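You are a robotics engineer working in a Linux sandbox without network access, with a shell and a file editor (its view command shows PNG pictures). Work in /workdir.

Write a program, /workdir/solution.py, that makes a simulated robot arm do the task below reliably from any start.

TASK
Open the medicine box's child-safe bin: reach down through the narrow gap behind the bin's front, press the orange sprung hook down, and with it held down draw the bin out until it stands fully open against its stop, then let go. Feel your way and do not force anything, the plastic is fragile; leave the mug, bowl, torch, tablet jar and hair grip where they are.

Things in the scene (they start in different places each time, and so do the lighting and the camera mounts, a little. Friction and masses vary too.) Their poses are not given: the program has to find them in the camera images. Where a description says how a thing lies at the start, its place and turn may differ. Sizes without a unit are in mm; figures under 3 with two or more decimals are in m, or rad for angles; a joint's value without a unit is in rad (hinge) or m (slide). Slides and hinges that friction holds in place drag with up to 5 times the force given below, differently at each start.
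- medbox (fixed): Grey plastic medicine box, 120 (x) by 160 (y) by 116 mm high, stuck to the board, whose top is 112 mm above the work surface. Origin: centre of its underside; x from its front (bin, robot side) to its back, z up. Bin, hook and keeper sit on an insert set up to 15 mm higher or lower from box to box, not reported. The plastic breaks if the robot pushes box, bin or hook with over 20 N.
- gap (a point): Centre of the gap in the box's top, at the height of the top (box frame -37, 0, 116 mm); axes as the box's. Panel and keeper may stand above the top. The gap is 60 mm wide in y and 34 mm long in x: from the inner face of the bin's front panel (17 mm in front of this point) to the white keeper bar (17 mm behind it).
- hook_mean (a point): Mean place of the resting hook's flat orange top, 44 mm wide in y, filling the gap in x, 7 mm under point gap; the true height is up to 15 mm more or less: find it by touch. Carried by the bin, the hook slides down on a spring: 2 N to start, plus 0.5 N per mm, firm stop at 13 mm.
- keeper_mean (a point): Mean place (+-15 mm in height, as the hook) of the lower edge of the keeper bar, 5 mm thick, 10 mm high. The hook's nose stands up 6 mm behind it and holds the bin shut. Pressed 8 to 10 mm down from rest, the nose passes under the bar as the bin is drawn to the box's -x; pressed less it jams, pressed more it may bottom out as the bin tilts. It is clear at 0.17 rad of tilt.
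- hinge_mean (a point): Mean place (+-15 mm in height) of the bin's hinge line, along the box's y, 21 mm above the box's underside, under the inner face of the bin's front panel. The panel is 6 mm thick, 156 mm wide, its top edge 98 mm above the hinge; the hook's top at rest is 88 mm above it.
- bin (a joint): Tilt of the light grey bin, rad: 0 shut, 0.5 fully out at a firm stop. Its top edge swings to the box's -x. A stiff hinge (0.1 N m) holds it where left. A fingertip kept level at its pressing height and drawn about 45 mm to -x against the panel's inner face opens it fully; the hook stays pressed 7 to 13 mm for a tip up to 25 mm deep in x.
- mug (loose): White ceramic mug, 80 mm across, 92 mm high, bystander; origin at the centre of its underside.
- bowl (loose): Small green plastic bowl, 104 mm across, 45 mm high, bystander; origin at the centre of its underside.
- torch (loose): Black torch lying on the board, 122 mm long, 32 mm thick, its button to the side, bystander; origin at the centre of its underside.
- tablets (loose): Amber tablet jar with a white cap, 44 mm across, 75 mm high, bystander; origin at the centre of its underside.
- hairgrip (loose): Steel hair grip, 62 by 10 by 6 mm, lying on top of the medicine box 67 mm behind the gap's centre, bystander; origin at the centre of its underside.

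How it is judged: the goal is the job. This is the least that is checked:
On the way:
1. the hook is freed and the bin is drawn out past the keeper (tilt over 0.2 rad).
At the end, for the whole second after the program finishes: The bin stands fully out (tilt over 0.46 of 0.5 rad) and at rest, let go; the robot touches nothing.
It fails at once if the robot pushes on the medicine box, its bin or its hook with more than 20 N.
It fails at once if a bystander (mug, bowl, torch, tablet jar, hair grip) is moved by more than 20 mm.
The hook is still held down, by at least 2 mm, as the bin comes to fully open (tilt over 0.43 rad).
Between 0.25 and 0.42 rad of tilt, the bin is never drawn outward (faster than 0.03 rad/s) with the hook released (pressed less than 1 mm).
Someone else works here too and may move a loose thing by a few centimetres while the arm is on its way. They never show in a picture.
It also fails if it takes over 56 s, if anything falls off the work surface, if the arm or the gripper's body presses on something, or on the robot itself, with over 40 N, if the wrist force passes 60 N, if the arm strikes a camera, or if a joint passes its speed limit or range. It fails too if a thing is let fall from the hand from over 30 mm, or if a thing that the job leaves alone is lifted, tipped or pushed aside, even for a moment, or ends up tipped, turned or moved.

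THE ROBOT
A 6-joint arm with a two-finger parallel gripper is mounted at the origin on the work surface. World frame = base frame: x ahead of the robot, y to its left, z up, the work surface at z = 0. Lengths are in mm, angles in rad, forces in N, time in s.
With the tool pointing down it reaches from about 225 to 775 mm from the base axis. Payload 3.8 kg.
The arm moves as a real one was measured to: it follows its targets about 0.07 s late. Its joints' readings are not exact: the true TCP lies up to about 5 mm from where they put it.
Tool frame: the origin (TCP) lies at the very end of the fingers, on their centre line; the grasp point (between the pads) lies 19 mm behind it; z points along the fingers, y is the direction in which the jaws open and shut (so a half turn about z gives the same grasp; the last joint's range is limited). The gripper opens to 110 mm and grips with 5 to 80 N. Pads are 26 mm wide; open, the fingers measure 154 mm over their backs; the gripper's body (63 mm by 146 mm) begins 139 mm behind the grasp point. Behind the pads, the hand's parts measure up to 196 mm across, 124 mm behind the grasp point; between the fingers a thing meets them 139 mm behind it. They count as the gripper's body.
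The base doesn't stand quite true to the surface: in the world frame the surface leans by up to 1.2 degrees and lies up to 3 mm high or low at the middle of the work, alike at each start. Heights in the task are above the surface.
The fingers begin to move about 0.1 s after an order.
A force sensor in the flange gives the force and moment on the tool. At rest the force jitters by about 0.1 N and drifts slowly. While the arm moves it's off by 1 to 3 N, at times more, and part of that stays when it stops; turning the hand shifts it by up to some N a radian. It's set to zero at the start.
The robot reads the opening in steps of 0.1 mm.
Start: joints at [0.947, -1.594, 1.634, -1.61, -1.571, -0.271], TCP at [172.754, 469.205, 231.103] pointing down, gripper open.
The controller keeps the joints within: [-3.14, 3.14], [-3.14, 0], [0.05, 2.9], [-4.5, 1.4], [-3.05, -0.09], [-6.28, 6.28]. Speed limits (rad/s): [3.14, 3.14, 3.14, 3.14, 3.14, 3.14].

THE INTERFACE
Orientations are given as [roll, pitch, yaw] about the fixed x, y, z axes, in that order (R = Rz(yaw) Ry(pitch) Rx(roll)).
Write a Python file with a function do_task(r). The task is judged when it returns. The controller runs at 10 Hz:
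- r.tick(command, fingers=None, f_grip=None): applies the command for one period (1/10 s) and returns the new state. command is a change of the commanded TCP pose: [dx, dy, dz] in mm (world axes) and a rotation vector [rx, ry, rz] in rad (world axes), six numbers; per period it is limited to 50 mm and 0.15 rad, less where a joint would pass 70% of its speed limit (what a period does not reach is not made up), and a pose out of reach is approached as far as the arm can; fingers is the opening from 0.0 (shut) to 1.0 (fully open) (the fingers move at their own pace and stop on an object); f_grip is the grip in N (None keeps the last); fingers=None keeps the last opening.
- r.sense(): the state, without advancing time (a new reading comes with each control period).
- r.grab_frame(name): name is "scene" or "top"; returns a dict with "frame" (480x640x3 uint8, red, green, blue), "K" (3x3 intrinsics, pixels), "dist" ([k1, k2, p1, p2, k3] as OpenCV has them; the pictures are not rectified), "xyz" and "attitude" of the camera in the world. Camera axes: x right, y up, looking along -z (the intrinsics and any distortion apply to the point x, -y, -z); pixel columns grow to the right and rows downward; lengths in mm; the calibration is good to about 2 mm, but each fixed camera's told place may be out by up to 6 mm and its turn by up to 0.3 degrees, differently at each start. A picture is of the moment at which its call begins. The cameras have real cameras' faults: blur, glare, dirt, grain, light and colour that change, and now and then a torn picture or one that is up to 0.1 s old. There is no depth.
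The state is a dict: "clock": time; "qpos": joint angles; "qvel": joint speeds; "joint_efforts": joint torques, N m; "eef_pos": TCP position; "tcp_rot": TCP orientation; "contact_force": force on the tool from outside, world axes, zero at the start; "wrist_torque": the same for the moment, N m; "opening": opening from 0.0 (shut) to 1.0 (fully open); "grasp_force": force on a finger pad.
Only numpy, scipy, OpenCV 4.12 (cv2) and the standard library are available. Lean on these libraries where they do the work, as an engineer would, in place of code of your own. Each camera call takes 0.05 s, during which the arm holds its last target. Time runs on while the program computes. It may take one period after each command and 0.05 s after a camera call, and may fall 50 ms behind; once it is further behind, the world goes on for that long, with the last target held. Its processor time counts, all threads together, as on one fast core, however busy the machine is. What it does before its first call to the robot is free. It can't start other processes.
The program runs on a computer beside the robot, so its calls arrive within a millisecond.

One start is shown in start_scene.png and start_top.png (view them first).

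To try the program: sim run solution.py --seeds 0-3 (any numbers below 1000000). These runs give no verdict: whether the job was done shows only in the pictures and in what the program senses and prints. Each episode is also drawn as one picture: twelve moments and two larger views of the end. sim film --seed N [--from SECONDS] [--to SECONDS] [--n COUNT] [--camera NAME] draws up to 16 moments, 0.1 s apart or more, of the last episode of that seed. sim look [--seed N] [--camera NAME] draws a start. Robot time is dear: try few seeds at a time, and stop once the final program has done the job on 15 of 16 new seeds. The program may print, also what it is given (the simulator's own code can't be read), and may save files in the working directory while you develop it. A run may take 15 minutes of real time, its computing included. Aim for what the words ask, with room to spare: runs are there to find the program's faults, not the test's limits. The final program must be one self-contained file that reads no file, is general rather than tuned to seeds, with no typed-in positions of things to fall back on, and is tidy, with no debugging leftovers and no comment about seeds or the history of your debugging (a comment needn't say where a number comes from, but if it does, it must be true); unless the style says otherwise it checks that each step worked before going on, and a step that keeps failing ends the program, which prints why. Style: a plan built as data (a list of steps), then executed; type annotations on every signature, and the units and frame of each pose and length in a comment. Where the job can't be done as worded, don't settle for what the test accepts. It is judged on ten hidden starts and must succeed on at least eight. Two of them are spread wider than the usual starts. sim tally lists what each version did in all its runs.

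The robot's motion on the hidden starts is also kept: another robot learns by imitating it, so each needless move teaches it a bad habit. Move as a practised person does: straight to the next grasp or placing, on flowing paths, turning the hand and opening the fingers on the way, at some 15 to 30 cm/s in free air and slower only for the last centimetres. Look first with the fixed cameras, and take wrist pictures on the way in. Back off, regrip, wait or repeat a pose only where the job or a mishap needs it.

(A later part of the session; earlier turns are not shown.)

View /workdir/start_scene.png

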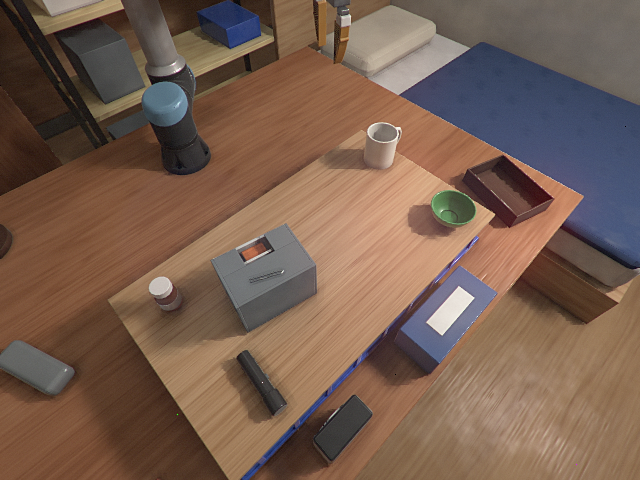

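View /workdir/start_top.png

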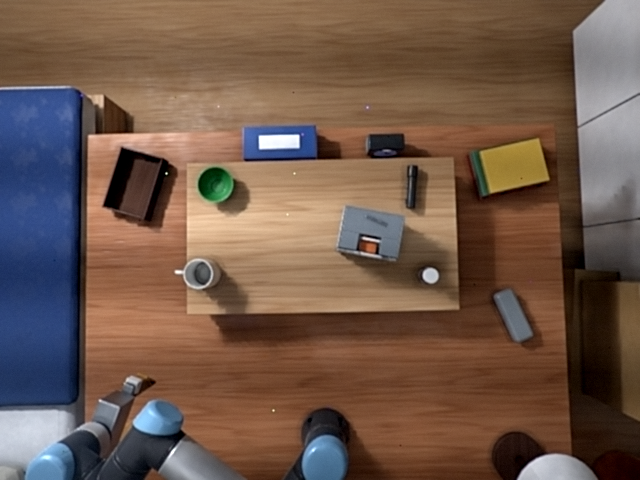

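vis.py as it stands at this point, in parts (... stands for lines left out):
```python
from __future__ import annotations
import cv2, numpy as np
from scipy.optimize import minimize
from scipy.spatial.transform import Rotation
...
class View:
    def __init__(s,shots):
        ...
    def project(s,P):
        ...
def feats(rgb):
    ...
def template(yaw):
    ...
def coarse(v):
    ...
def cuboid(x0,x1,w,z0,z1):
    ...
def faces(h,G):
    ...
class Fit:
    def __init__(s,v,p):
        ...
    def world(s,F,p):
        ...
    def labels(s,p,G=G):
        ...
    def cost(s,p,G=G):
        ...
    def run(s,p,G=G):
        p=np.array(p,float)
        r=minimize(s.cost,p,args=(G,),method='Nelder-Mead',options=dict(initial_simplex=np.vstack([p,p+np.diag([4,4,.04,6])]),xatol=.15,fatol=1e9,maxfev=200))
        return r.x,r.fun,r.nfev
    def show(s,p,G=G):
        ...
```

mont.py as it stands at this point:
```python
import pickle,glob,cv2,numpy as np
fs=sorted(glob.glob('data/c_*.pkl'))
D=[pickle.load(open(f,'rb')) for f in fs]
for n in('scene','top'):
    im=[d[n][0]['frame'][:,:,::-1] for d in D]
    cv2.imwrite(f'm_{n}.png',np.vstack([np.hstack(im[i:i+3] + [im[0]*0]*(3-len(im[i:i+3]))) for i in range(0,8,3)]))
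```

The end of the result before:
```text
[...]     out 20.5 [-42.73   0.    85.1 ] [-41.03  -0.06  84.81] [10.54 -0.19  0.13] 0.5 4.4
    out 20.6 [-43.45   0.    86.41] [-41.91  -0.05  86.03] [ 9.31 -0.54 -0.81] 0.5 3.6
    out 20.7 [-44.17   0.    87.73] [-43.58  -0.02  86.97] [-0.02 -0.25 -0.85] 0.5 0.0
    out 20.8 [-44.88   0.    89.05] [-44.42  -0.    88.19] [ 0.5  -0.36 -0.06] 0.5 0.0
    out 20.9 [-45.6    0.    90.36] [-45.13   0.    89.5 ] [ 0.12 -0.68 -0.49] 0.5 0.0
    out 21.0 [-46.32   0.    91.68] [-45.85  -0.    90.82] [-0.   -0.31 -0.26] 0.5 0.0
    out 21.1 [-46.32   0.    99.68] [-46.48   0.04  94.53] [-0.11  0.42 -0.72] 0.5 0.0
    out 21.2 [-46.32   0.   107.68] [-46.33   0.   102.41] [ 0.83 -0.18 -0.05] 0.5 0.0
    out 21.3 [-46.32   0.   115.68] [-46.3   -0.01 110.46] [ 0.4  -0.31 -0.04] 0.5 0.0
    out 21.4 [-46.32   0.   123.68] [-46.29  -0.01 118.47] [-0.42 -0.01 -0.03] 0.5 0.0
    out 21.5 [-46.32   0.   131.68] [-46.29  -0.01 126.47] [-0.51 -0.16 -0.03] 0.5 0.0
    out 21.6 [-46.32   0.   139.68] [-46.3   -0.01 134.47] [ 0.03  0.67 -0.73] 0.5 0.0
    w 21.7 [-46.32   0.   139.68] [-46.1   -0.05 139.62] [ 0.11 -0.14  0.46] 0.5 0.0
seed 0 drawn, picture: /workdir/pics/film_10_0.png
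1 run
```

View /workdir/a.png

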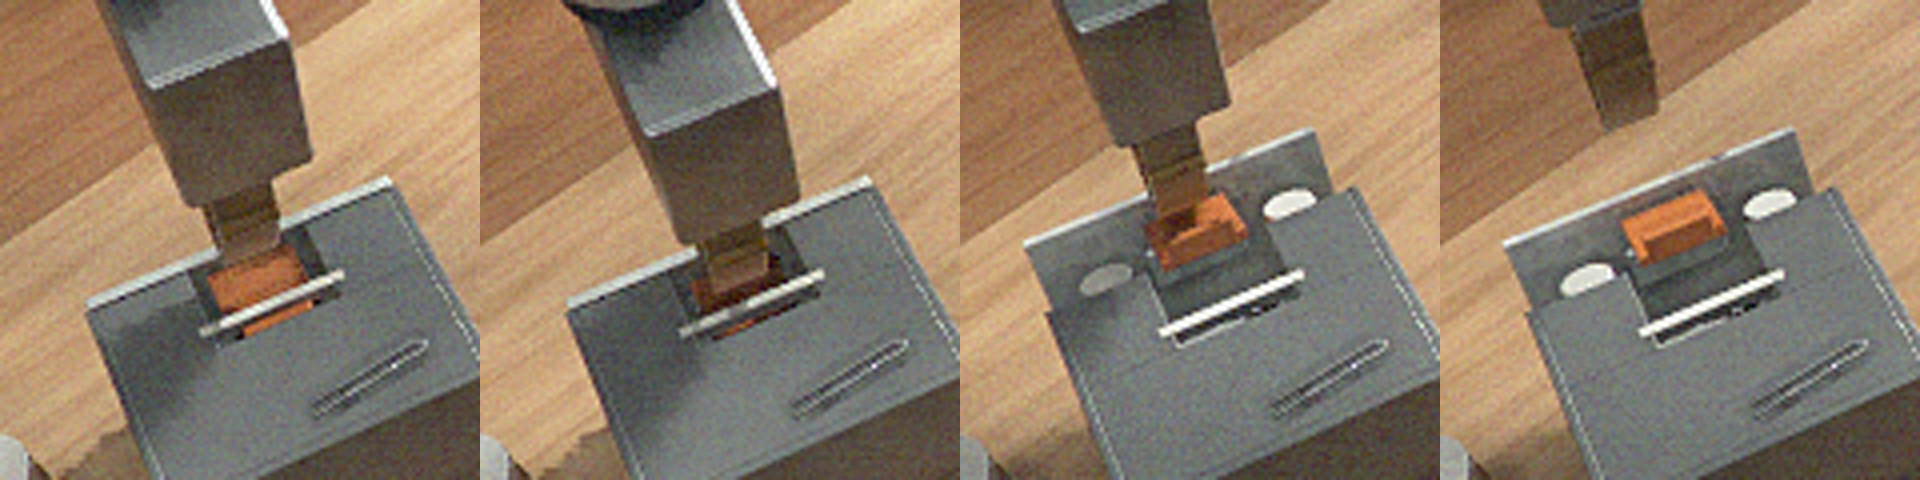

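```bash
cd /workdir; sed -i '/print/d;/^    for n in ("scene","top"):$/{x;s/^/x/;/xx/{x;d};x}' cap.py; cat cap.py; sim run cap.py --seeds 8-23 | tail -1
cat > solution.py <<'E'
"""Open the medicine box's child-safe bin with the tip of the shut gripper.

The shut fingers form a wedge. It goes down the gap with its thin side across
it, finds the hook by touch, presses it, and follows the bin's arc to the stop.

Units: mm, rad, N, s. Frames:
  world  the robot's base frame.
  box    origin at the centre of the box's underside, x to its back, z up.
  hinge  the box's axes, with the origin in the middle of the bin's hinge line.
"""
from __future__ import annotations

from dataclasses import dataclass, field
from typing import Any, Callable

import cv2
import numpy as np
from scipy.optimize import minimize
from scipy.spatial.transform import Rotation

Array = np.ndarray

# The box.
BOARD_Z = 112.0       # mm, world z of the box's underside
LID_Z = 116.0         # mm, box z of its top
HINGE = np.array([-54.0, 0.0, 21.0])  # mm, box frame, with the insert at its mean height
HOOK_Z = 88.0         # mm, hinge z of the resting hook's top
RIM_Z = 98.0          # mm, hinge z of the shut panel's top edge (the rim)
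HOOK_PRELOAD = 2.0    # N
HOOK_RATE = 0.5       # N/mm
FULL_TILT = 0.5       # rad

# The shut fingers, along the direction in which the jaws open.
TIP_HALF = 2.5        # mm, half their thickness at the very end
TAPER = 0.5           # mm of half thickness gained per mm above the end
SAG = 0.6             # mm, world z: how far the hook's spring lifts the tip off its target

# Motion and touch.
PERIOD = 0.1          # s
CRUISE = 280.0        # mm/s in free air
ACCEL = 600.0         # mm/s^2
FEEL_SPEED = 10.0     # mm/s down the gap
STOP_SPEED = 4.0      # mm/s onto the bin's stop
HOVER_Z = RIM_Z + 8.0  # mm, hinge z at which feeling begins
ENTRY_X = (10.5, 4.0, 18.0)  # mm, hinge x of each try; near the panel, so the side of a touch is known
PRESS_TILTS = (0.0, 0.14, 0.3, 0.5)   # rad
PRESS_DEPTHS = (9.7, 11.2, 8.5, 7.5)  # mm of hook travel at those tilts; deepest under the keeper
RIM_FORCE = 1.7       # N beyond the hook's spring: the wedge is on something firm
STOP_FORCE = 2.5      # N of rise in the pull: the bin is on its stop
FORCE_LIMIT = 14.0    # N: give way, well short of the 20 N that breaks the plastic
TRIES = 3

# Vision.
CELL = 4.0            # mm per cell of the plan view
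REACH_X = np.arange(150.0, 920.0, CELL)   # mm, world x of the plan view's rows
REACH_Y = np.arange(-560.0, 560.0, CELL)  # mm, world y of its columns
YAWS = np.radians(np.arange(-90.0, 91.0, 5.0))  # rad, world: the bin faces the robot's side
HALF_TEMPLATE = 29    # cells
ZOOM = 3              # model pixels per picture pixel


class StepFailed(Exception):
    """A step's check did not hold; the message says why."""


# ---------------------------------------------------------------- vision

def about_z(yaw: float) -> Array:
    """Rotation matrix for a turn of yaw (rad) about z."""
    return Rotation.from_rotvec([0.0, 0.0, yaw]).as_matrix()


def box_to_world(points: Array, pose: Array) -> Array:
    """Box points (mm) to world (mm); pose is world x, y (mm), yaw (rad), insert height (mm)."""
    return points @ about_z(pose[2]).T + [pose[0], pose[1], BOARD_Z]


class View:
    """The median of three pictures from a fixed camera, with its calibration."""

    def __init__(self, r: Any, name: str) -> None:
        shots = [r.grab_frame(name) for _ in range(3)]
        a, b, c = (shot["frame"] for shot in shots)
        log = np.log(np.maximum(np.minimum(a, b), np.minimum(np.maximum(a, b), c)) + np.float32(12))
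        red, green, blue = cv2.split(log)
        # Brightness, and two colour ratios that shadows hardly change.
        self.image = cv2.merge([(red + green + blue) / 3, 1.5 * (red - blue), 1.5 * (red - green)])
        self.K = np.array(shots[0]["K"], float)
        self.dist = np.array(shots[0]["dist"], float)
        self.xyz = np.array(shots[0]["xyz"], float)  # mm, world
        self.axes = Rotation.from_euler("xyz", shots[0]["attitude"]).as_matrix() * [1, -1, -1]

    def project(self, points: Array) -> Array:
        """World points (mm) to pixels (column, row)."""
        local = (points.reshape(-1, 3) - self.xyz) @ self.axes
        pixels = cv2.projectPoints(local, np.zeros(3), np.zeros(3), self.K, self.dist)[0]
        return pixels.reshape(*points.shape[:-1], 2)

    def sample(self, points: Array) -> Array:
        """The picture's three channels at a grid of world points (mm)."""
        return cv2.remap(cv2.GaussianBlur(self.image, (0, 0), 0.7), self.project(points).astype(np.float32),
                         None, cv2.INTER_LINEAR, borderMode=cv2.BORDER_REPLICATE)


def plan_templates(yaw: float) -> list[Array]:
    """Colour and brightness patterns of the box's top, turned by yaw (rad, world)."""
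    ticks = np.arange(-2 * HALF_TEMPLATE, 2 * HALF_TEMPLATE + 1) * CELL / 2
    grid = np.dstack(np.meshgrid(ticks, ticks, indexing="ij")) @ about_z(yaw)[:2, :2]  # mm, box x, y

    def patch(x0: float, x1: float, half_y: float) -> Array:
        """Mask of a rectangle (mm, box frame)."""
        return (grid[..., 0] >= x0) & (grid[..., 0] <= x1) & (abs(grid[..., 1]) <= half_y)

    hook = patch(-54, -20, 22)
    warmth = 2.0 * hook - patch(-60, 60, 80)
    brightness = 1.0 * (patch(-60, -54, 78) | patch(-20, -15, 36)) - (patch(-54, -20, 30) & ~hook)
    return [cv2.GaussianBlur(((p - p[mask].mean()) * mask).astype(np.float32), (0, 0), 1.2)[::2, ::2]
            for p, mask in ((warmth, patch(-72, 72, 92)), (brightness, patch(-60, 55, 75)))]


TEMPLATES = [plan_templates(yaw) for yaw in YAWS]


def search_box(views: list[View]) -> tuple[Array, float]:
    """The box's rough world x, y (mm) and yaw (rad), and the score of that match."""
    plane = np.dstack(np.broadcast_arrays(REACH_X[:, None], REACH_Y, BOARD_Z + LID_Z))  # mm, world
    scores = 0.0
    for view in views:
        brightness, red_blue, red_green = cv2.split(view.sample(plane))
        scores = scores + np.array([
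            cv2.matchTemplate(red_blue + red_green, warm, cv2.TM_CCOEFF_NORMED).clip(0)
            * cv2.matchTemplate(brightness, bright, cv2.TM_CCOEFF_NORMED).clip(0)
            for warm, bright in TEMPLATES])
    k, i, j = np.unravel_index(scores.argmax(), scores.shape)
    return np.array([REACH_X[i + HALF_TEMPLATE], REACH_Y[j + HALF_TEMPLATE], YAWS[k]]), float(scores.max())


def cuboid(x0: float, x1: float, y0: float, y1: float, z0: float, z1: float) -> Array:
    """Top, front, back and side faces (mm, box frame), wound anticlockwise seen from outside."""
    return np.array([[(x0, y0, z1), (x1, y0, z1), (x1, y1, z1), (x0, y1, z1)],
                     [(x0, y1, z0), (x0, y0, z0), (x0, y0, z1), (x0, y1, z1)],
                     [(x1, y0, z0), (x1, y1, z0), (x1, y1, z1), (x1, y0, z1)],
                     [(x1, y1, z0), (x0, y1, z0), (x0, y1, z1), (x1, y1, z1)],
                     [(x0, y0, z0), (x1, y0, z0), (x1, y0, z1), (x0, y0, z1)]], float)


# Faces in mm, box frame: the body, the lid around the gap, and the insert (panel, hook, nose, keeper).
BODY = cuboid(-54, 60, -80, 80, 0, LID_Z)
LID = np.array([cuboid(*xy, 0, LID_Z)[0] for xy in ((-5, 60, -80, 80), (-54, 60, -80, -30), (-54, 60, 30, 80))])
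INSERT = np.concatenate([cuboid(-60, -54, -78, 78, 15, 119), cuboid(-53, -9, -22, 22, 105, 109),
                         cuboid(-14, -9, -22, 22, 109, 115), cuboid(-20, -15, -36, 36, 109, 119)])


def box_faces(height: float) -> tuple[Array, Array]:
    """Faces (mm, box frame) in painting order and their labels, for an insert height (mm)."""
    insert = INSERT + [0, 0, height]
    labels = np.arange(len(insert)) + 7
    proud = insert[..., 2].max(axis=1) > LID_Z
    faces = [BODY[:2], insert, BODY[2:], LID, np.maximum(insert[proud], [-np.inf, -np.inf, LID_Z])]
    return np.concatenate(faces), np.concatenate([[1, 2], labels, [3, 4, 5], [6, 6, 6], labels[proud]])


class BoxFit:
    """Fits the box's model to one view, so that each face covers pixels of one colour."""

    def __init__(self, view: View, rough: Array) -> None:
        self.view = view
        outline = view.project(box_to_world(BODY, rough)).reshape(-1, 2)
        self.corner = np.maximum(outline.min(axis=0) - 16, 0).astype(int)
        right, bottom = (outline.max(axis=0) + 16).astype(int)
        crop = cv2.resize(view.image[self.corner[1]:bottom, self.corner[0]:right], None, fx=ZOOM, fy=ZOOM)
        self.shape = crop.shape[:2]
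        self.running_sum = np.pad(np.cumsum(crop.reshape(-1, 3), axis=0, dtype=float), ((1, 0), (0, 0)))

    def paint(self, pose: Array) -> Array:
        """The label of the face seen at each pixel of the crop; pose as in box_to_world."""
        faces, labels = box_faces(pose[3])
        quads = (self.view.project(box_to_world(faces, pose)) - self.corner + 0.5) * ZOOM - 0.5
        canvas = np.zeros(self.shape, np.uint8)
        for quad, label in zip(np.round(quads * 16).astype(np.int32), labels):
            if cv2.contourArea(quad, oriented=True) < 0:
                cv2.fillConvexPoly(canvas, quad, int(label), cv2.LINE_8, 4)
        return canvas

    def cost(self, pose: Array) -> float:
        """The colour variance left within the faces, up to a constant."""
        canvas = self.paint(pose).ravel()
        edges = np.r_[0, np.flatnonzero(canvas[1:] != canvas[:-1]) + 1, canvas.size]
        labels, sums = canvas[edges[:-1]], np.diff(self.running_sum[edges], axis=0)
        areas = np.bincount(labels, np.diff(edges)) + 1e-6
        return -float(sum((np.bincount(labels, channel) ** 2 / areas).sum() for channel in sums.T))

    def solve(self, starts: list[Array]) -> Array:
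        """The best pose reached from any of the starting poses."""
        spread = np.diag([5.0, 5.0, 0.04, 4.0])
        fits = [minimize(self.cost, start, method="Nelder-Mead",
                         options={"initial_simplex": np.vstack([start, start + spread]),
                                  "xatol": 0.2, "fatol": np.inf, "maxfev": 160}) for start in starts]
        return min(fits, key=lambda fit: fit.fun).x
E
cat > tv.py <<'E'
import pickle,glob,time,cv2,numpy as np
import solution as S
cv2.setNumThreads(1); np.set_printoptions(suppress=True,precision=2,linewidth=200)
class R:
    def __init__(s,d): s.d=d; s.i=0
    def grab_frame(s,n): s.i+=1; return s.d[n][s.i%3]
def show(F,p,d):
    L=F.paint(p); o=F.corner; im=cv2.resize(d[o[1]:o[1]+L.shape[0]//3,o[0]:o[0]+L.shape[1]//3,::-1],(L.shape[1]*2,L.shape[0]*2),interpolation=cv2.INTER_CUBIC)
    L=cv2.resize(L,None,fx=2,fy=2,interpolation=cv2.INTER_NEAREST)
    im[:-1,:-1][(L[1:,:-1]!=L[:-1,:-1])|(L[:-1,1:]!=L[:-1,:-1])]=(0,255,0)
    return cv2.resize(im,(320,320),interpolation=cv2.INTER_AREA)
ims={'scene':[],'top':[]};D=[]
for f in sorted(glob.glob('data/c_*.pkl')):
    d=pickle.load(open(f,'rb')); t=time.time()
    sc,tp=S.View(R(d),'scene'),S.View(R(d),'top'); p,s=S.search_box([sc,tp]);t1=time.time()
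    A=S.BoxFit(sc,p); a=A.solve([np.r_[p,h] for h in(-12,-4,4,12)])
    B=S.BoxFit(tp,p); b=B.solve([np.r_[p,a[3]],a])
    print(f[7:14],round(s,2),a,b-a,round(t1-t,2),round(time.time()-t1,2)); D.append(b-a)
    ims['scene'].append(show(A,a,d['scene'][0]['frame'])); ims['top'].append(show(B,b,d['top'][0]['frame']))
print(np.mean(D,0),np.std(D,0))
for n,im in ims.items(): cv2.imwrite(f'm_{n}.png',np.vstack([np.hstack(im[i:i+6]) for i in range(0,24,6)]))
E
python3 tv.py
```

View /workdir/m_scene.png

View /workdir/m_top.png

```text
import numpy as np, pickle, time, os
def do_task(r):
    out={}
    for n in ("scene","top"):
        out[n]=[r.grab_frame(n) for _ in range(3)]
    out['s']=r.sense()
    k=len(os.listdir('/workdir/data'))
    key="%.3f"%out['top'][0]['xyz'][0]
    pickle.dump(out,open('/workdir/data/c_%s.pkl'%key,'wb'))
16 run
501.064 0.34 [618.36  22.49  -0.66   1.23] [-0.91 -2.76  0.01  5.09] 0.14 0.12
504.332 0.35 [617.56  -1.29   0.22   4.97] [-6.52 10.83  0.   -0.99] 0.12 0.14
505.402 0.42 [676.45 111.89  -0.03   1.22] [-0.69 -4.52 -0.01  3.77] 0.12 0.13
508.743 0.44 [ 574.15 -148.32    0.09   -2.06] [ 2.1  -4.37  0.    2.49] 0.13 0.13
511.337 0.4 [570.36 -54.28  -0.7    4.25] [-4.18  2.28 -0.    3.8 ] 0.12 0.12
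511.772 0.3 [565.27  29.99  -0.6    7.61] [-0.59  4.12  0.01 -0.74] 0.12 0.13
514.249 0.29 [684.78 -56.29  -0.31  10.43] [-2.13  1.18 -0.01  9.63] 0.12 0.16
514.717 0.21 [605.27 -11.82   0.18  12.02] [11.46  0.02 -0.   -1.23] 0.13 0.16
515.251 0.25 [678.63  27.46   0.2    1.69] [-11.65  -1.43   0.01   7.3 ] 0.12 0.13
515.783 0.3 [549.1   84.1   -0.19  12.12] [ 6.22 -0.73 -0.01  4.26] 0.13 0.12
521.753 0.32 [ 591.74 -132.09   -0.26    3.39] [ 7.11  2.49 -0.   -3.06] 0.12 0.13
523.893 0.32 [633.7  153.94  -0.35  10.87] [-3.41  8.33  0.01  2.88] 0.12 0.15
525.000 0.1 [580.82 136.56  -0.17 -13.68] [-3.41  2.67  0.    2.38] 0.13 0.11
527.131 0.38 [623.39 -31.81  -0.62 -13.51] [ 1.32 -5.22  0.    2.65] 0.12 0.1
528.816 0.39 [605.46  18.62   0.15   1.43] [ 0.07 -3.49 -0.01  9.25] 0.12 0.12
535.477 0.14 [531.77  39.81   0.44 -15.06] [-0.82 -0.63 -0.02  2.74] 0.12 0.11
536.130 0.25 [690.98  17.83  -0.21  13.65] [ 0.05 11.57 -0.    2.4 ] 0.13 0.13
536.268 0.25 [517.3   55.28  -0.21 -10.03] [-7.87  1.03  0.    4.69] 0.12 0.1
536.731 0.39 [508.84 -37.23  -0.25   3.57] [-1.99 -1.63  0.    4.66] 0.12 0.12
537.901 0.33 [506.59  10.34  -0.14   1.03] [ 8.11  3.02 -0.    1.95] 0.12 0.12
538.646 0.19 [650.27 126.74  -0.03  13.34] [4.96 3.39 0.   6.93] 0.12 0.16
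541.181 0.44 [589.27  36.49   0.01  -4.44] [-2.16 -4.43 -0.    0.42] 0.11 0.11
541.426 0.41 [571.72 -46.83   0.2    2.64] [-3.85 -3.15  0.   -0.15] 0.12 0.13
542.304 0.42 [604.94  53.03   0.16   8.35] [-9.43  5.49 -0.    3.  ] 0.12 0.14
[-0.76  1.   -0.    3.09] [5.41 4.6  0.01 3.12]
```

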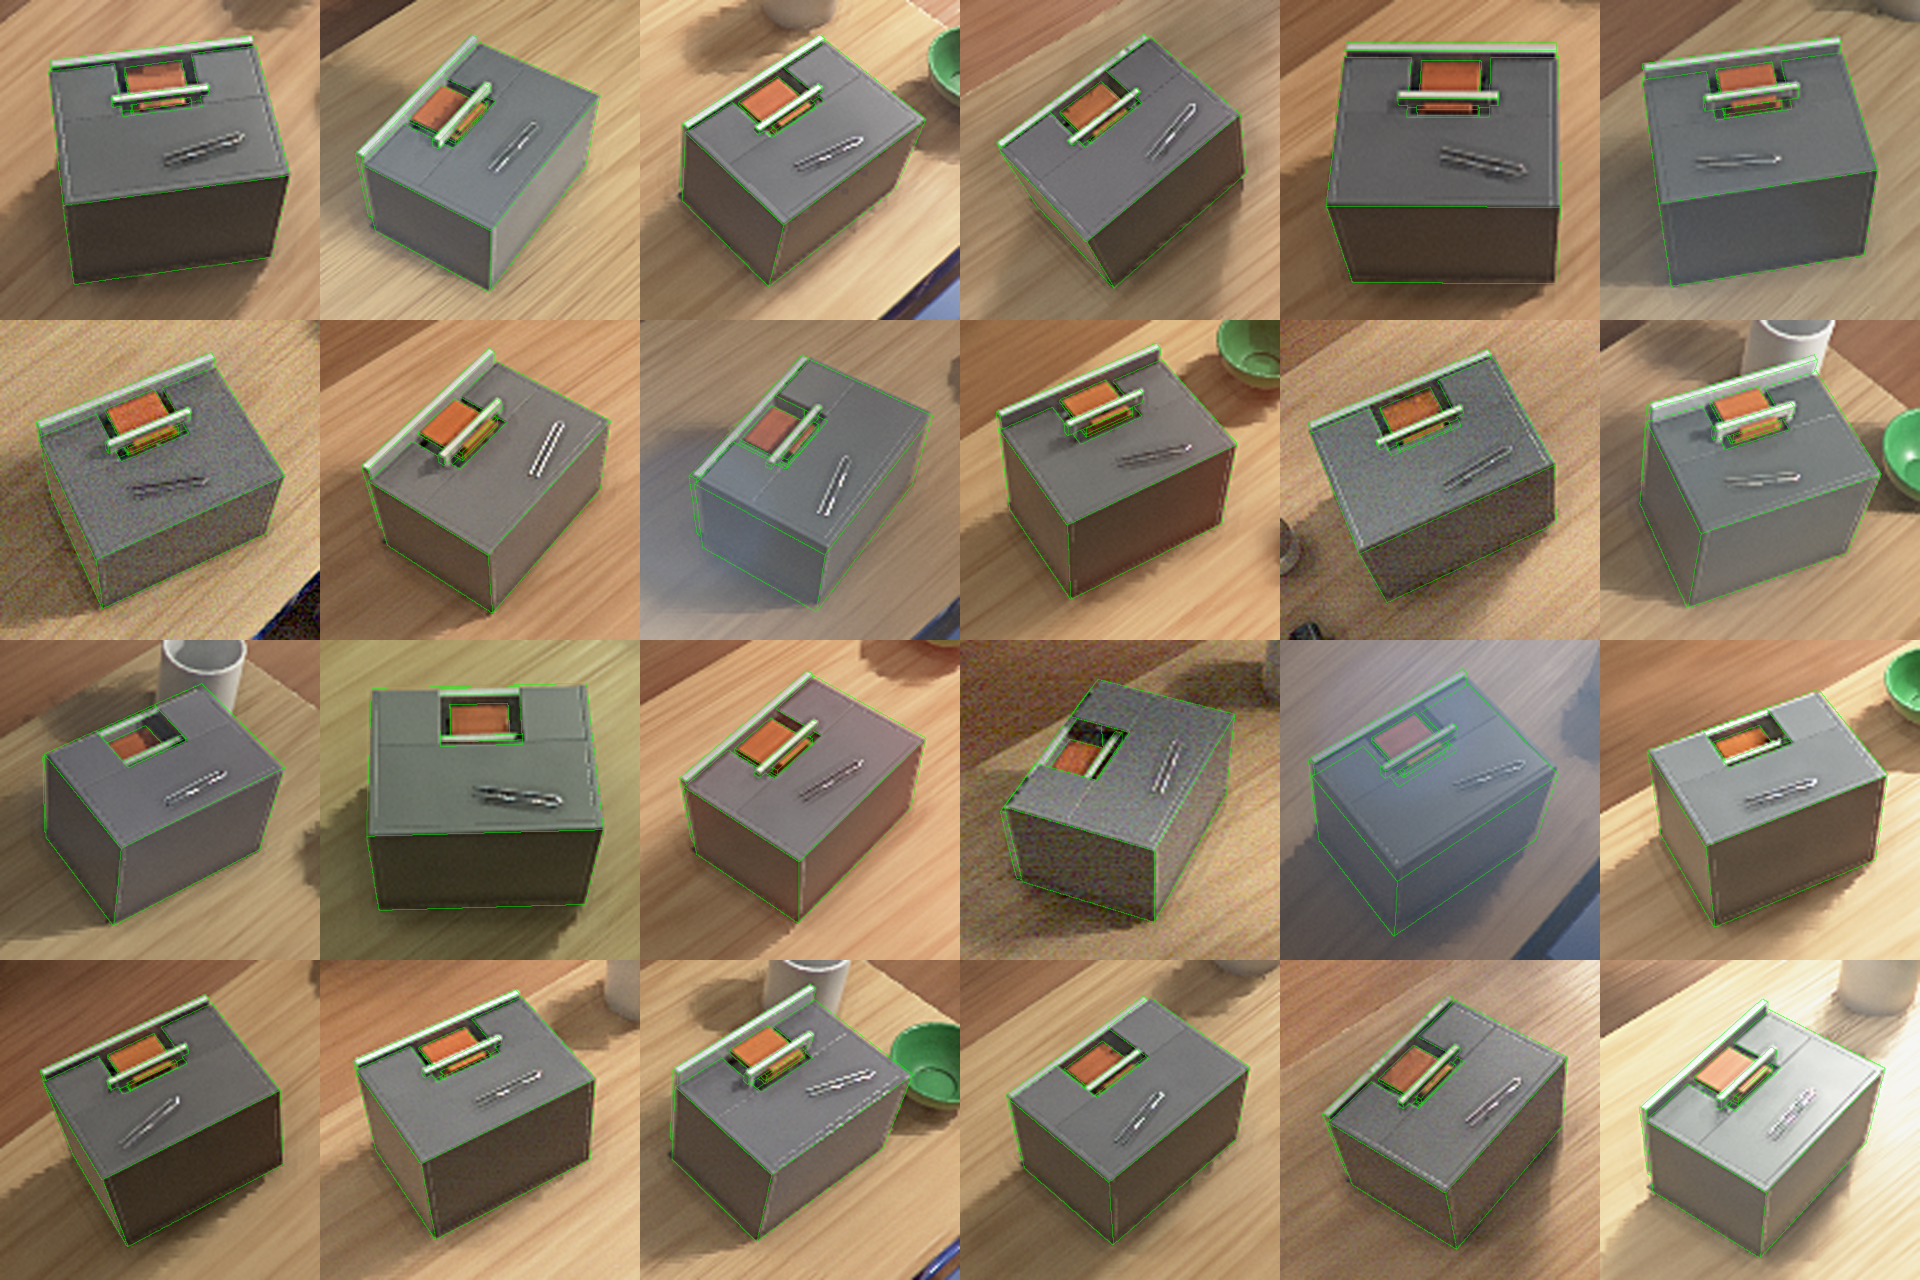

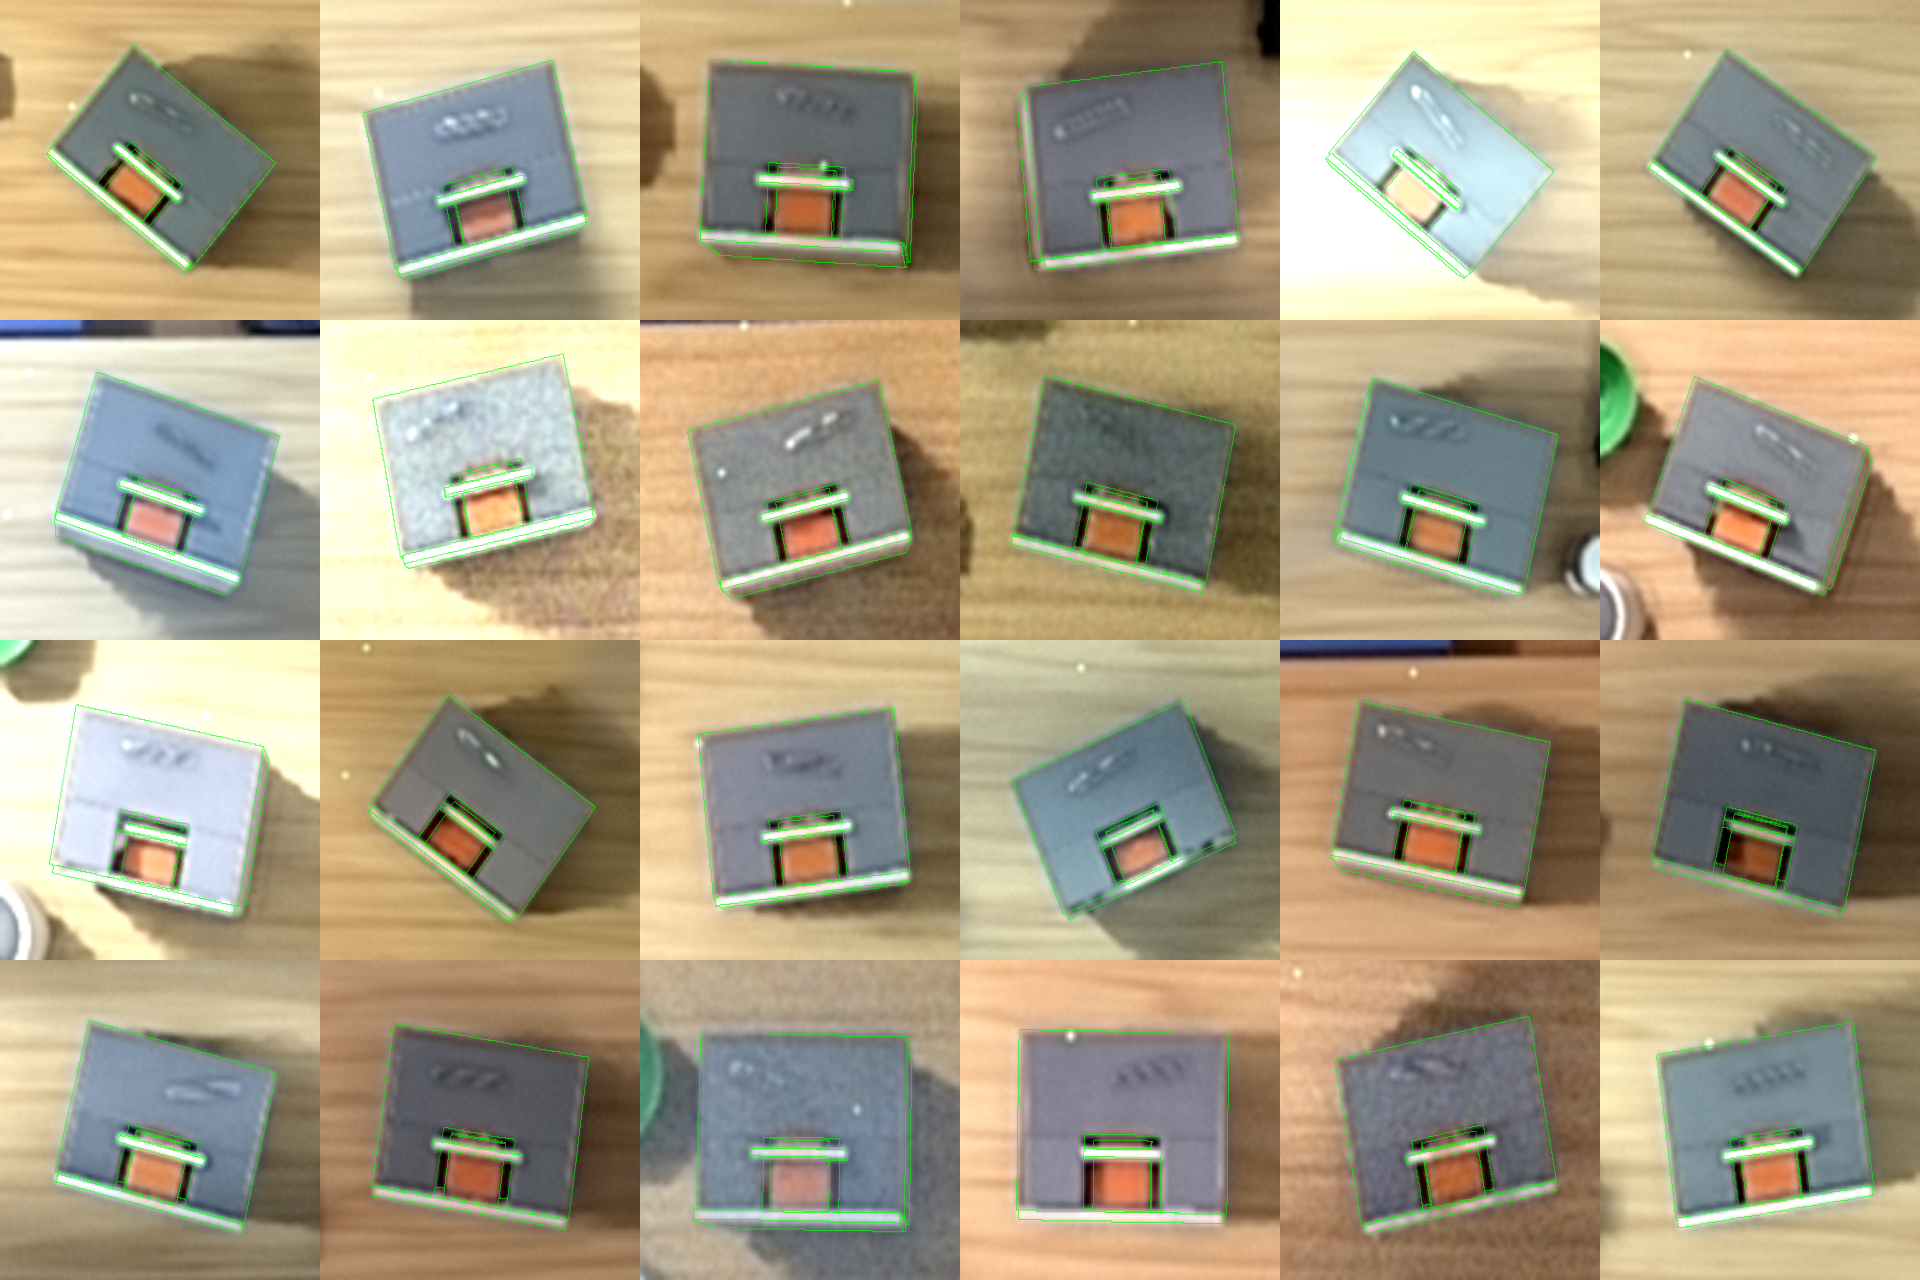

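```bash
cd /workdir; cat > tv2.py <<'E'
import pickle,glob,time,cv2,numpy as np
import solution as S
from solution import *
cv2.setNumThreads(1); np.set_printoptions(suppress=True,precision=2,linewidth=200)
class R:
    def __init__(s,d): s.d=d; s.i=0
    def grab_frame(s,n): s.i+=1; return s.d[n][s.i%3]
H=14
def tpl(yaw):
    t=np.arange(-2*H,2*H+1)*CELL/2
    g=np.dstack(np.meshgrid(t,t,indexing='ij'))@about_z(yaw)[:2,:2]+[-30,0]
    P=lambda a,b,w:(g[...,0]>=a)&(g[...,0]<=b)&(abs(g[...,1])<=w)
    hook=P(-54,-20,22); m=P(-58,20,52)&(np.hypot(g[...,0]+30,g[...,1])<H*CELL)
    f=lambda p:cv2.GaussianBlur(p.astype(np.float32),(0,0),1.5)[::2,::2]
    return f(hook),f(1.*(P(-60,-54,78)|P(-20,-15,32))-(P(-54,-5,30)&~hook&~P(-20,-15,32))),m[::2,::2].astype(np.float32)
T=[tpl(y) for y in YAWS]
plane=np.dstack(np.broadcast_arrays(REACH_X[:, None], REACH_Y, 228.))
def mar(Sx):
    k,i,j=np.unravel_index(Sx.argmax(),Sx.shape);M=Sx.max(0).copy(); M[max(i-10,0):i+10,max(j-10,0):j+10]=0
    return Sx.max(),M.max(),i,j,k
for f in sorted(glob.glob('data/c_*.pkl')):
    d=pickle.load(open(f,'rb')); o=[];tot=0
    for n in('top','scene'):
        b,rb,rg=cv2.split(View(R(d),n).sample(plane))
        W=np.array([cv2.matchTemplate(rb+rg,w,cv2.TM_CCOEFF_NORMED).clip(0) for w,_ in TEMPLATES]);B=np.array([cv2.matchTemplate(b,w,cv2.TM_CCOEFF_NORMED).clip(0) for _,w in TEMPLATES])
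        o+=[*mar(W)[:2],*mar(W*B)[:2]]; tot=tot+W*B
        if n=='top': Wt,Bt=W,B
    Ws=np.array([cv2.dilate(w,np.ones((7,7))) for w in W])
    o+=mar(tot)[:2]; o+=mar(Wt*Bt*Ws)[:2]
    print(f[7:14],np.array(o))
E
python3 tv2.py
```

```bash
cd /workdir; cat > tv3.py <<'E'
import re
src=open('tv.py').read()
src=src.replace("ims={","""
class EF(S.BoxFit):
    def __init__(s,v,p,sig=.6):
        super().__init__(v,p); h,w=s.shape
        c=cv2.resize(v.image[s.corner[1]:s.corner[1]+h//3,s.corner[0]:s.corner[0]+w//3],None,fx=3,fy=3,interpolation=cv2.INTER_CUBIC)
        s.c=cv2.GaussianBlur(c,(0,0),sig*3).reshape(-1,3)
    def cost(s,p):
        L=s.paint(p).ravel(); fl=np.zeros((32*32,3))
        for st in(1,s.shape[1]):
            i=np.flatnonzero(L[st:]!=L[:-st]); np.add.at(fl,L[i].astype(int)*32+L[i+st],s.c[i+st]-s.c[i])
        fl=fl.reshape(32,32,3); return -np.linalg.norm(fl-fl.transpose(1,0,2),axis=2).sum()
ims={""",1)
src=src.replace("    B=S.BoxFit","""    a0=a; A=EF(sc,p); ray=(np.r_[a[:2],228]-sc.xyz); ray=ray/ray[2]
    a=A.solve([a+[ray[0]*k,ray[1]*k,0,k] for k in(0,-5,5)]); print('      ',a-a0)
    B=S.BoxFit""").replace("    print(f[7","    b0=b;B=EF(tp,p);b=B.solve([np.r_[b[:3],a[3]]]);print('                               ',b-b0)\n    print(f[7")
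exec(src)
E
python3 tv3.py
```

View /workdir/m_scene.png

```text
501.064 [0.68 0.42 0.3  0.06 0.61 0.44 0.14 0.05 0.34 0.07 0.18 0.02]
504.332 [0.65 0.38 0.22 0.04 0.56 0.44 0.2  0.03 0.35 0.05 0.12 0.01]
505.402 [0.71 0.42 0.24 0.04 0.7  0.41 0.18 0.05 0.42 0.07 0.17 0.02]
508.743 [0.7  0.46 0.25 0.05 0.71 0.42 0.2  0.03 0.44 0.06 0.18 0.01]
511.337 [0.63 0.4  0.23 0.04 0.63 0.41 0.17 0.04 0.4  0.06 0.15 0.01]
511.772 [0.71 0.47 0.25 0.05 0.5  0.39 0.2  0.04 0.3  0.05 0.13 0.01]
514.249 [0.65 0.45 0.18 0.04 0.61 0.46 0.23 0.05 0.29 0.06 0.11 0.02]
514.717 [0.63 0.43 0.2  0.04 0.6  0.42 0.21 0.04 0.21 0.05 0.11 0.01]
515.251 [0.67 0.44 0.23 0.05 0.47 0.46 0.2  0.04 0.25 0.05 0.11 0.01]
515.783 [0.69 0.44 0.3  0.05 0.55 0.36 0.13 0.05 0.3  0.06 0.16 0.02]
521.753 [0.68 0.44 0.32 0.05 0.7  0.41 0.21 0.05 0.32 0.07 0.23 0.01]
523.893 [0.67 0.36 0.2  0.05 0.44 0.39 0.15 0.05 0.32 0.06 0.09 0.01]
525.000 [0.64 0.43 0.1  0.05 0.52 0.37 0.07 0.04 0.1  0.05 0.05 0.01]
527.131 [0.69 0.48 0.27 0.06 0.75 0.43 0.12 0.03 0.38 0.06 0.2  0.02]
528.816 [0.71 0.45 0.27 0.04 0.65 0.49 0.18 0.04 0.39 0.06 0.18 0.01]
535.477 [0.68 0.4  0.11 0.06 0.56 0.36 0.06 0.03 0.14 0.06 0.06 0.01]
536.130 [0.63 0.45 0.25 0.05 0.45 0.43 0.06 0.03 0.25 0.05 0.11 0.02]
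536.268 [0.74 0.45 0.25 0.05 0.66 0.39 0.09 0.03 0.25 0.06 0.17 0.02]
536.731 [0.68 0.43 0.31 0.04 0.6  0.4  0.16 0.04 0.39 0.06 0.18 0.01]
537.901 [0.69 0.43 0.33 0.05 0.59 0.42 0.17 0.04 0.33 0.07 0.19 0.02]
538.646 [0.52 0.43 0.19 0.06 0.43 0.38 0.11 0.04 0.19 0.06 0.08 0.01]
541.181 [0.7  0.44 0.3  0.04 0.71 0.42 0.17 0.04 0.44 0.07 0.21 0.02]
541.426 [0.69 0.45 0.3  0.05 0.65 0.39 0.13 0.04 0.41 0.07 0.19 0.01]
542.304 [0.71 0.47 0.36 0.05 0.63 0.41 0.11 0.04 0.42 0.08 0.22 0.02]
```

```text
       [-0.22  0.42  0.   -0.19]
                                [ 0.48  0.53  0.   -1.6 ]
501.064 0.34 [618.14  22.91  -0.66   1.04] [-0.08 -3.28  0.01  2.03] 0.14 0.32
       [-0.44  0.54  0.   -0.91]
                                [ 0.4  -0.11 -0.    5.11]
504.332 0.35 [617.12  -0.74   0.22   4.06] [-5.78 10.18  0.    4.12] 0.13 0.4
       [-0.    0.34 -0.   -0.08]
                                [ 0.33  1.33 -0.01 -5.75]
505.402 0.42 [676.45 112.23  -0.03   1.14] [-0.86 -3.11 -0.02  3.16] 0.13 0.35
       [-0.27 -0.69 -0.   -0.49]
                                [ 0.29 -0.35  0.02  0.71]
508.743 0.44 [ 573.88 -149.01    0.09   -2.55] [ 2.45 -4.04  0.03  0.98] 0.13 0.35
       [-0.64  0.43 -0.01 -1.05]
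                                [ 0.87 -0.56  0.   -0.69]
511.337 0.4 [569.71 -53.85  -0.71   3.2 ] [-2.15  1.23  0.    1.5 ] 0.12 0.3
       [0.27 0.15 0.02 0.4 ]
                                [ 0.11 -0.05  0.    0.4 ]
511.772 0.3 [565.54  30.14  -0.58   8.01] [-0.82  4.21 -0.01  0.16] 0.12 0.31
       [-0.52  0.47 -0.   -2.07]
                                [ 1.46 -0.44  0.01 -9.82]
514.249 0.29 [684.26 -55.82  -0.32   8.37] [-0.17 -0.09  0.    1.31] 0.13 0.39
       [-0.43  0.22 -0.   -0.63]
                                [-1.95 -0.09 -0.    2.27]
514.717 0.21 [604.84 -11.6    0.18  11.39] [ 9.85 -0.28 -0.    1.74] 0.13 0.41
       [-2.29  2.2   0.01 -4.55]
                                [ 0.49 -0.29 -0.01 -4.74]
515.251 0.25 [676.34  29.66   0.21  -2.86] [-8.72 -3.91 -0.01  2.15] 0.12 0.35
       [0. 0. 0. 0.]
                                [ 0.5   0.28  0.01 -1.62]
515.783 0.3 [549.1   84.1   -0.19  12.12] [ 6.72 -0.45 -0.01  2.64] 0.13 0.31
       [-2.14  0.69 -0.01 -4.36]
                                [ 0.15  0.83 -0.   -0.35]
521.753 0.32 [ 589.6  -131.4    -0.27   -0.97] [9.52 2.66 0.   1.76] 0.12 0.32
       [-0.16  1.6   0.   -1.41]
                                [ 0.25  0.09 -0.   -0.65]
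523.893 0.32 [633.54 155.54  -0.35   9.46] [-3.    6.46  0.    1.39] 0.12 0.35
       [ 0.89  0.17 -0.01  1.45]
                                [ 0.16  0.2  -0.02  1.38]
525.000 0.1 [581.72 136.73  -0.18 -12.22] [-4.34  3.11  0.    0.79] 0.12 0.29
       [-0.44  0.38  0.01 -0.77]
                                [ 1.55 -1.2   0.01 -4.93]
527.131 0.38 [622.95 -31.43  -0.61 -14.28] [ 2.63 -6.56 -0.   -0.42] 0.13 0.26
       [-0.26  0.27  0.01 -0.34]
                                [  0.31   0.58   0.   -15.43]
528.816 0.39 [605.2   18.89   0.15   1.09] [ 0.14 -3.55 -0.02  2.7 ] 0.12 0.33
       [-0.07  0.51 -0.    0.71]
                                [ 2.95  1.13 -0.01 -3.05]
535.477 0.14 [531.7   40.32   0.43 -14.35] [ 2.05 -0.21 -0.03  2.43] 0.12 0.31
       [ -5.51   6.22  -0.   -12.12]
                                [ 0.13 -0.02 -0.   -1.91]
536.130 0.25 [685.47  24.05  -0.21   1.53] [ 6.22  4.97 -0.01  1.65] 0.13 0.4
       [-0.28  0.39 -0.01 -0.27]
                                [ 0.72  0.89  0.01 -8.23]
536.268 0.25 [517.02  55.67  -0.22 -10.3 ] [-6.7   1.8   0.02 -2.29] 0.13 0.3
       [ 0.1   0.01 -0.    0.23]
                                [ 1.02  0.91 -0.    0.48]
536.731 0.39 [508.95 -37.21  -0.25   3.8 ] [-1.   -0.59  0.    5.2 ] 0.13 0.37
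       [-0.14  0.55 -0.01  0.31]
                                [1.88 0.14 0.   1.04]
537.901 0.33 [506.45  10.89  -0.15   1.34] [9.92 2.61 0.01 1.61] 0.13 0.34
       [ 0.32  0.42 -0.    0.51]
                                [ 0.57 -0.29 -0.   -4.14]
538.646 0.19 [650.59 127.16  -0.03  13.85] [5.46 3.05 0.01 1.51] 0.12 0.41
       [-0.1   0.86  0.   -0.69]
                                [ 0.87  0.34 -0.    3.74]
541.181 0.44 [589.17  37.35   0.01  -5.13] [-1.19 -4.49 -0.01  3.64] 0.12 0.29
       [-0.53  0.41 -0.   -0.45]
                                [1.3  0.8  0.   4.38]
541.426 0.41 [571.19 -46.42   0.19   2.19] [-2.1  -2.76  0.01  4.11] 0.12 0.34
       [-0.44  0.47  0.    0.1 ]
                                [-0.09  0.27 -0.   -0.64]
542.304 0.42 [604.51  53.5    0.16   8.45] [-8.76  5.18 -0.01  2.76] 0.12 0.37
[ 0.39  0.51 -0.    1.94] [5.34 3.99 0.01 1.54]
```

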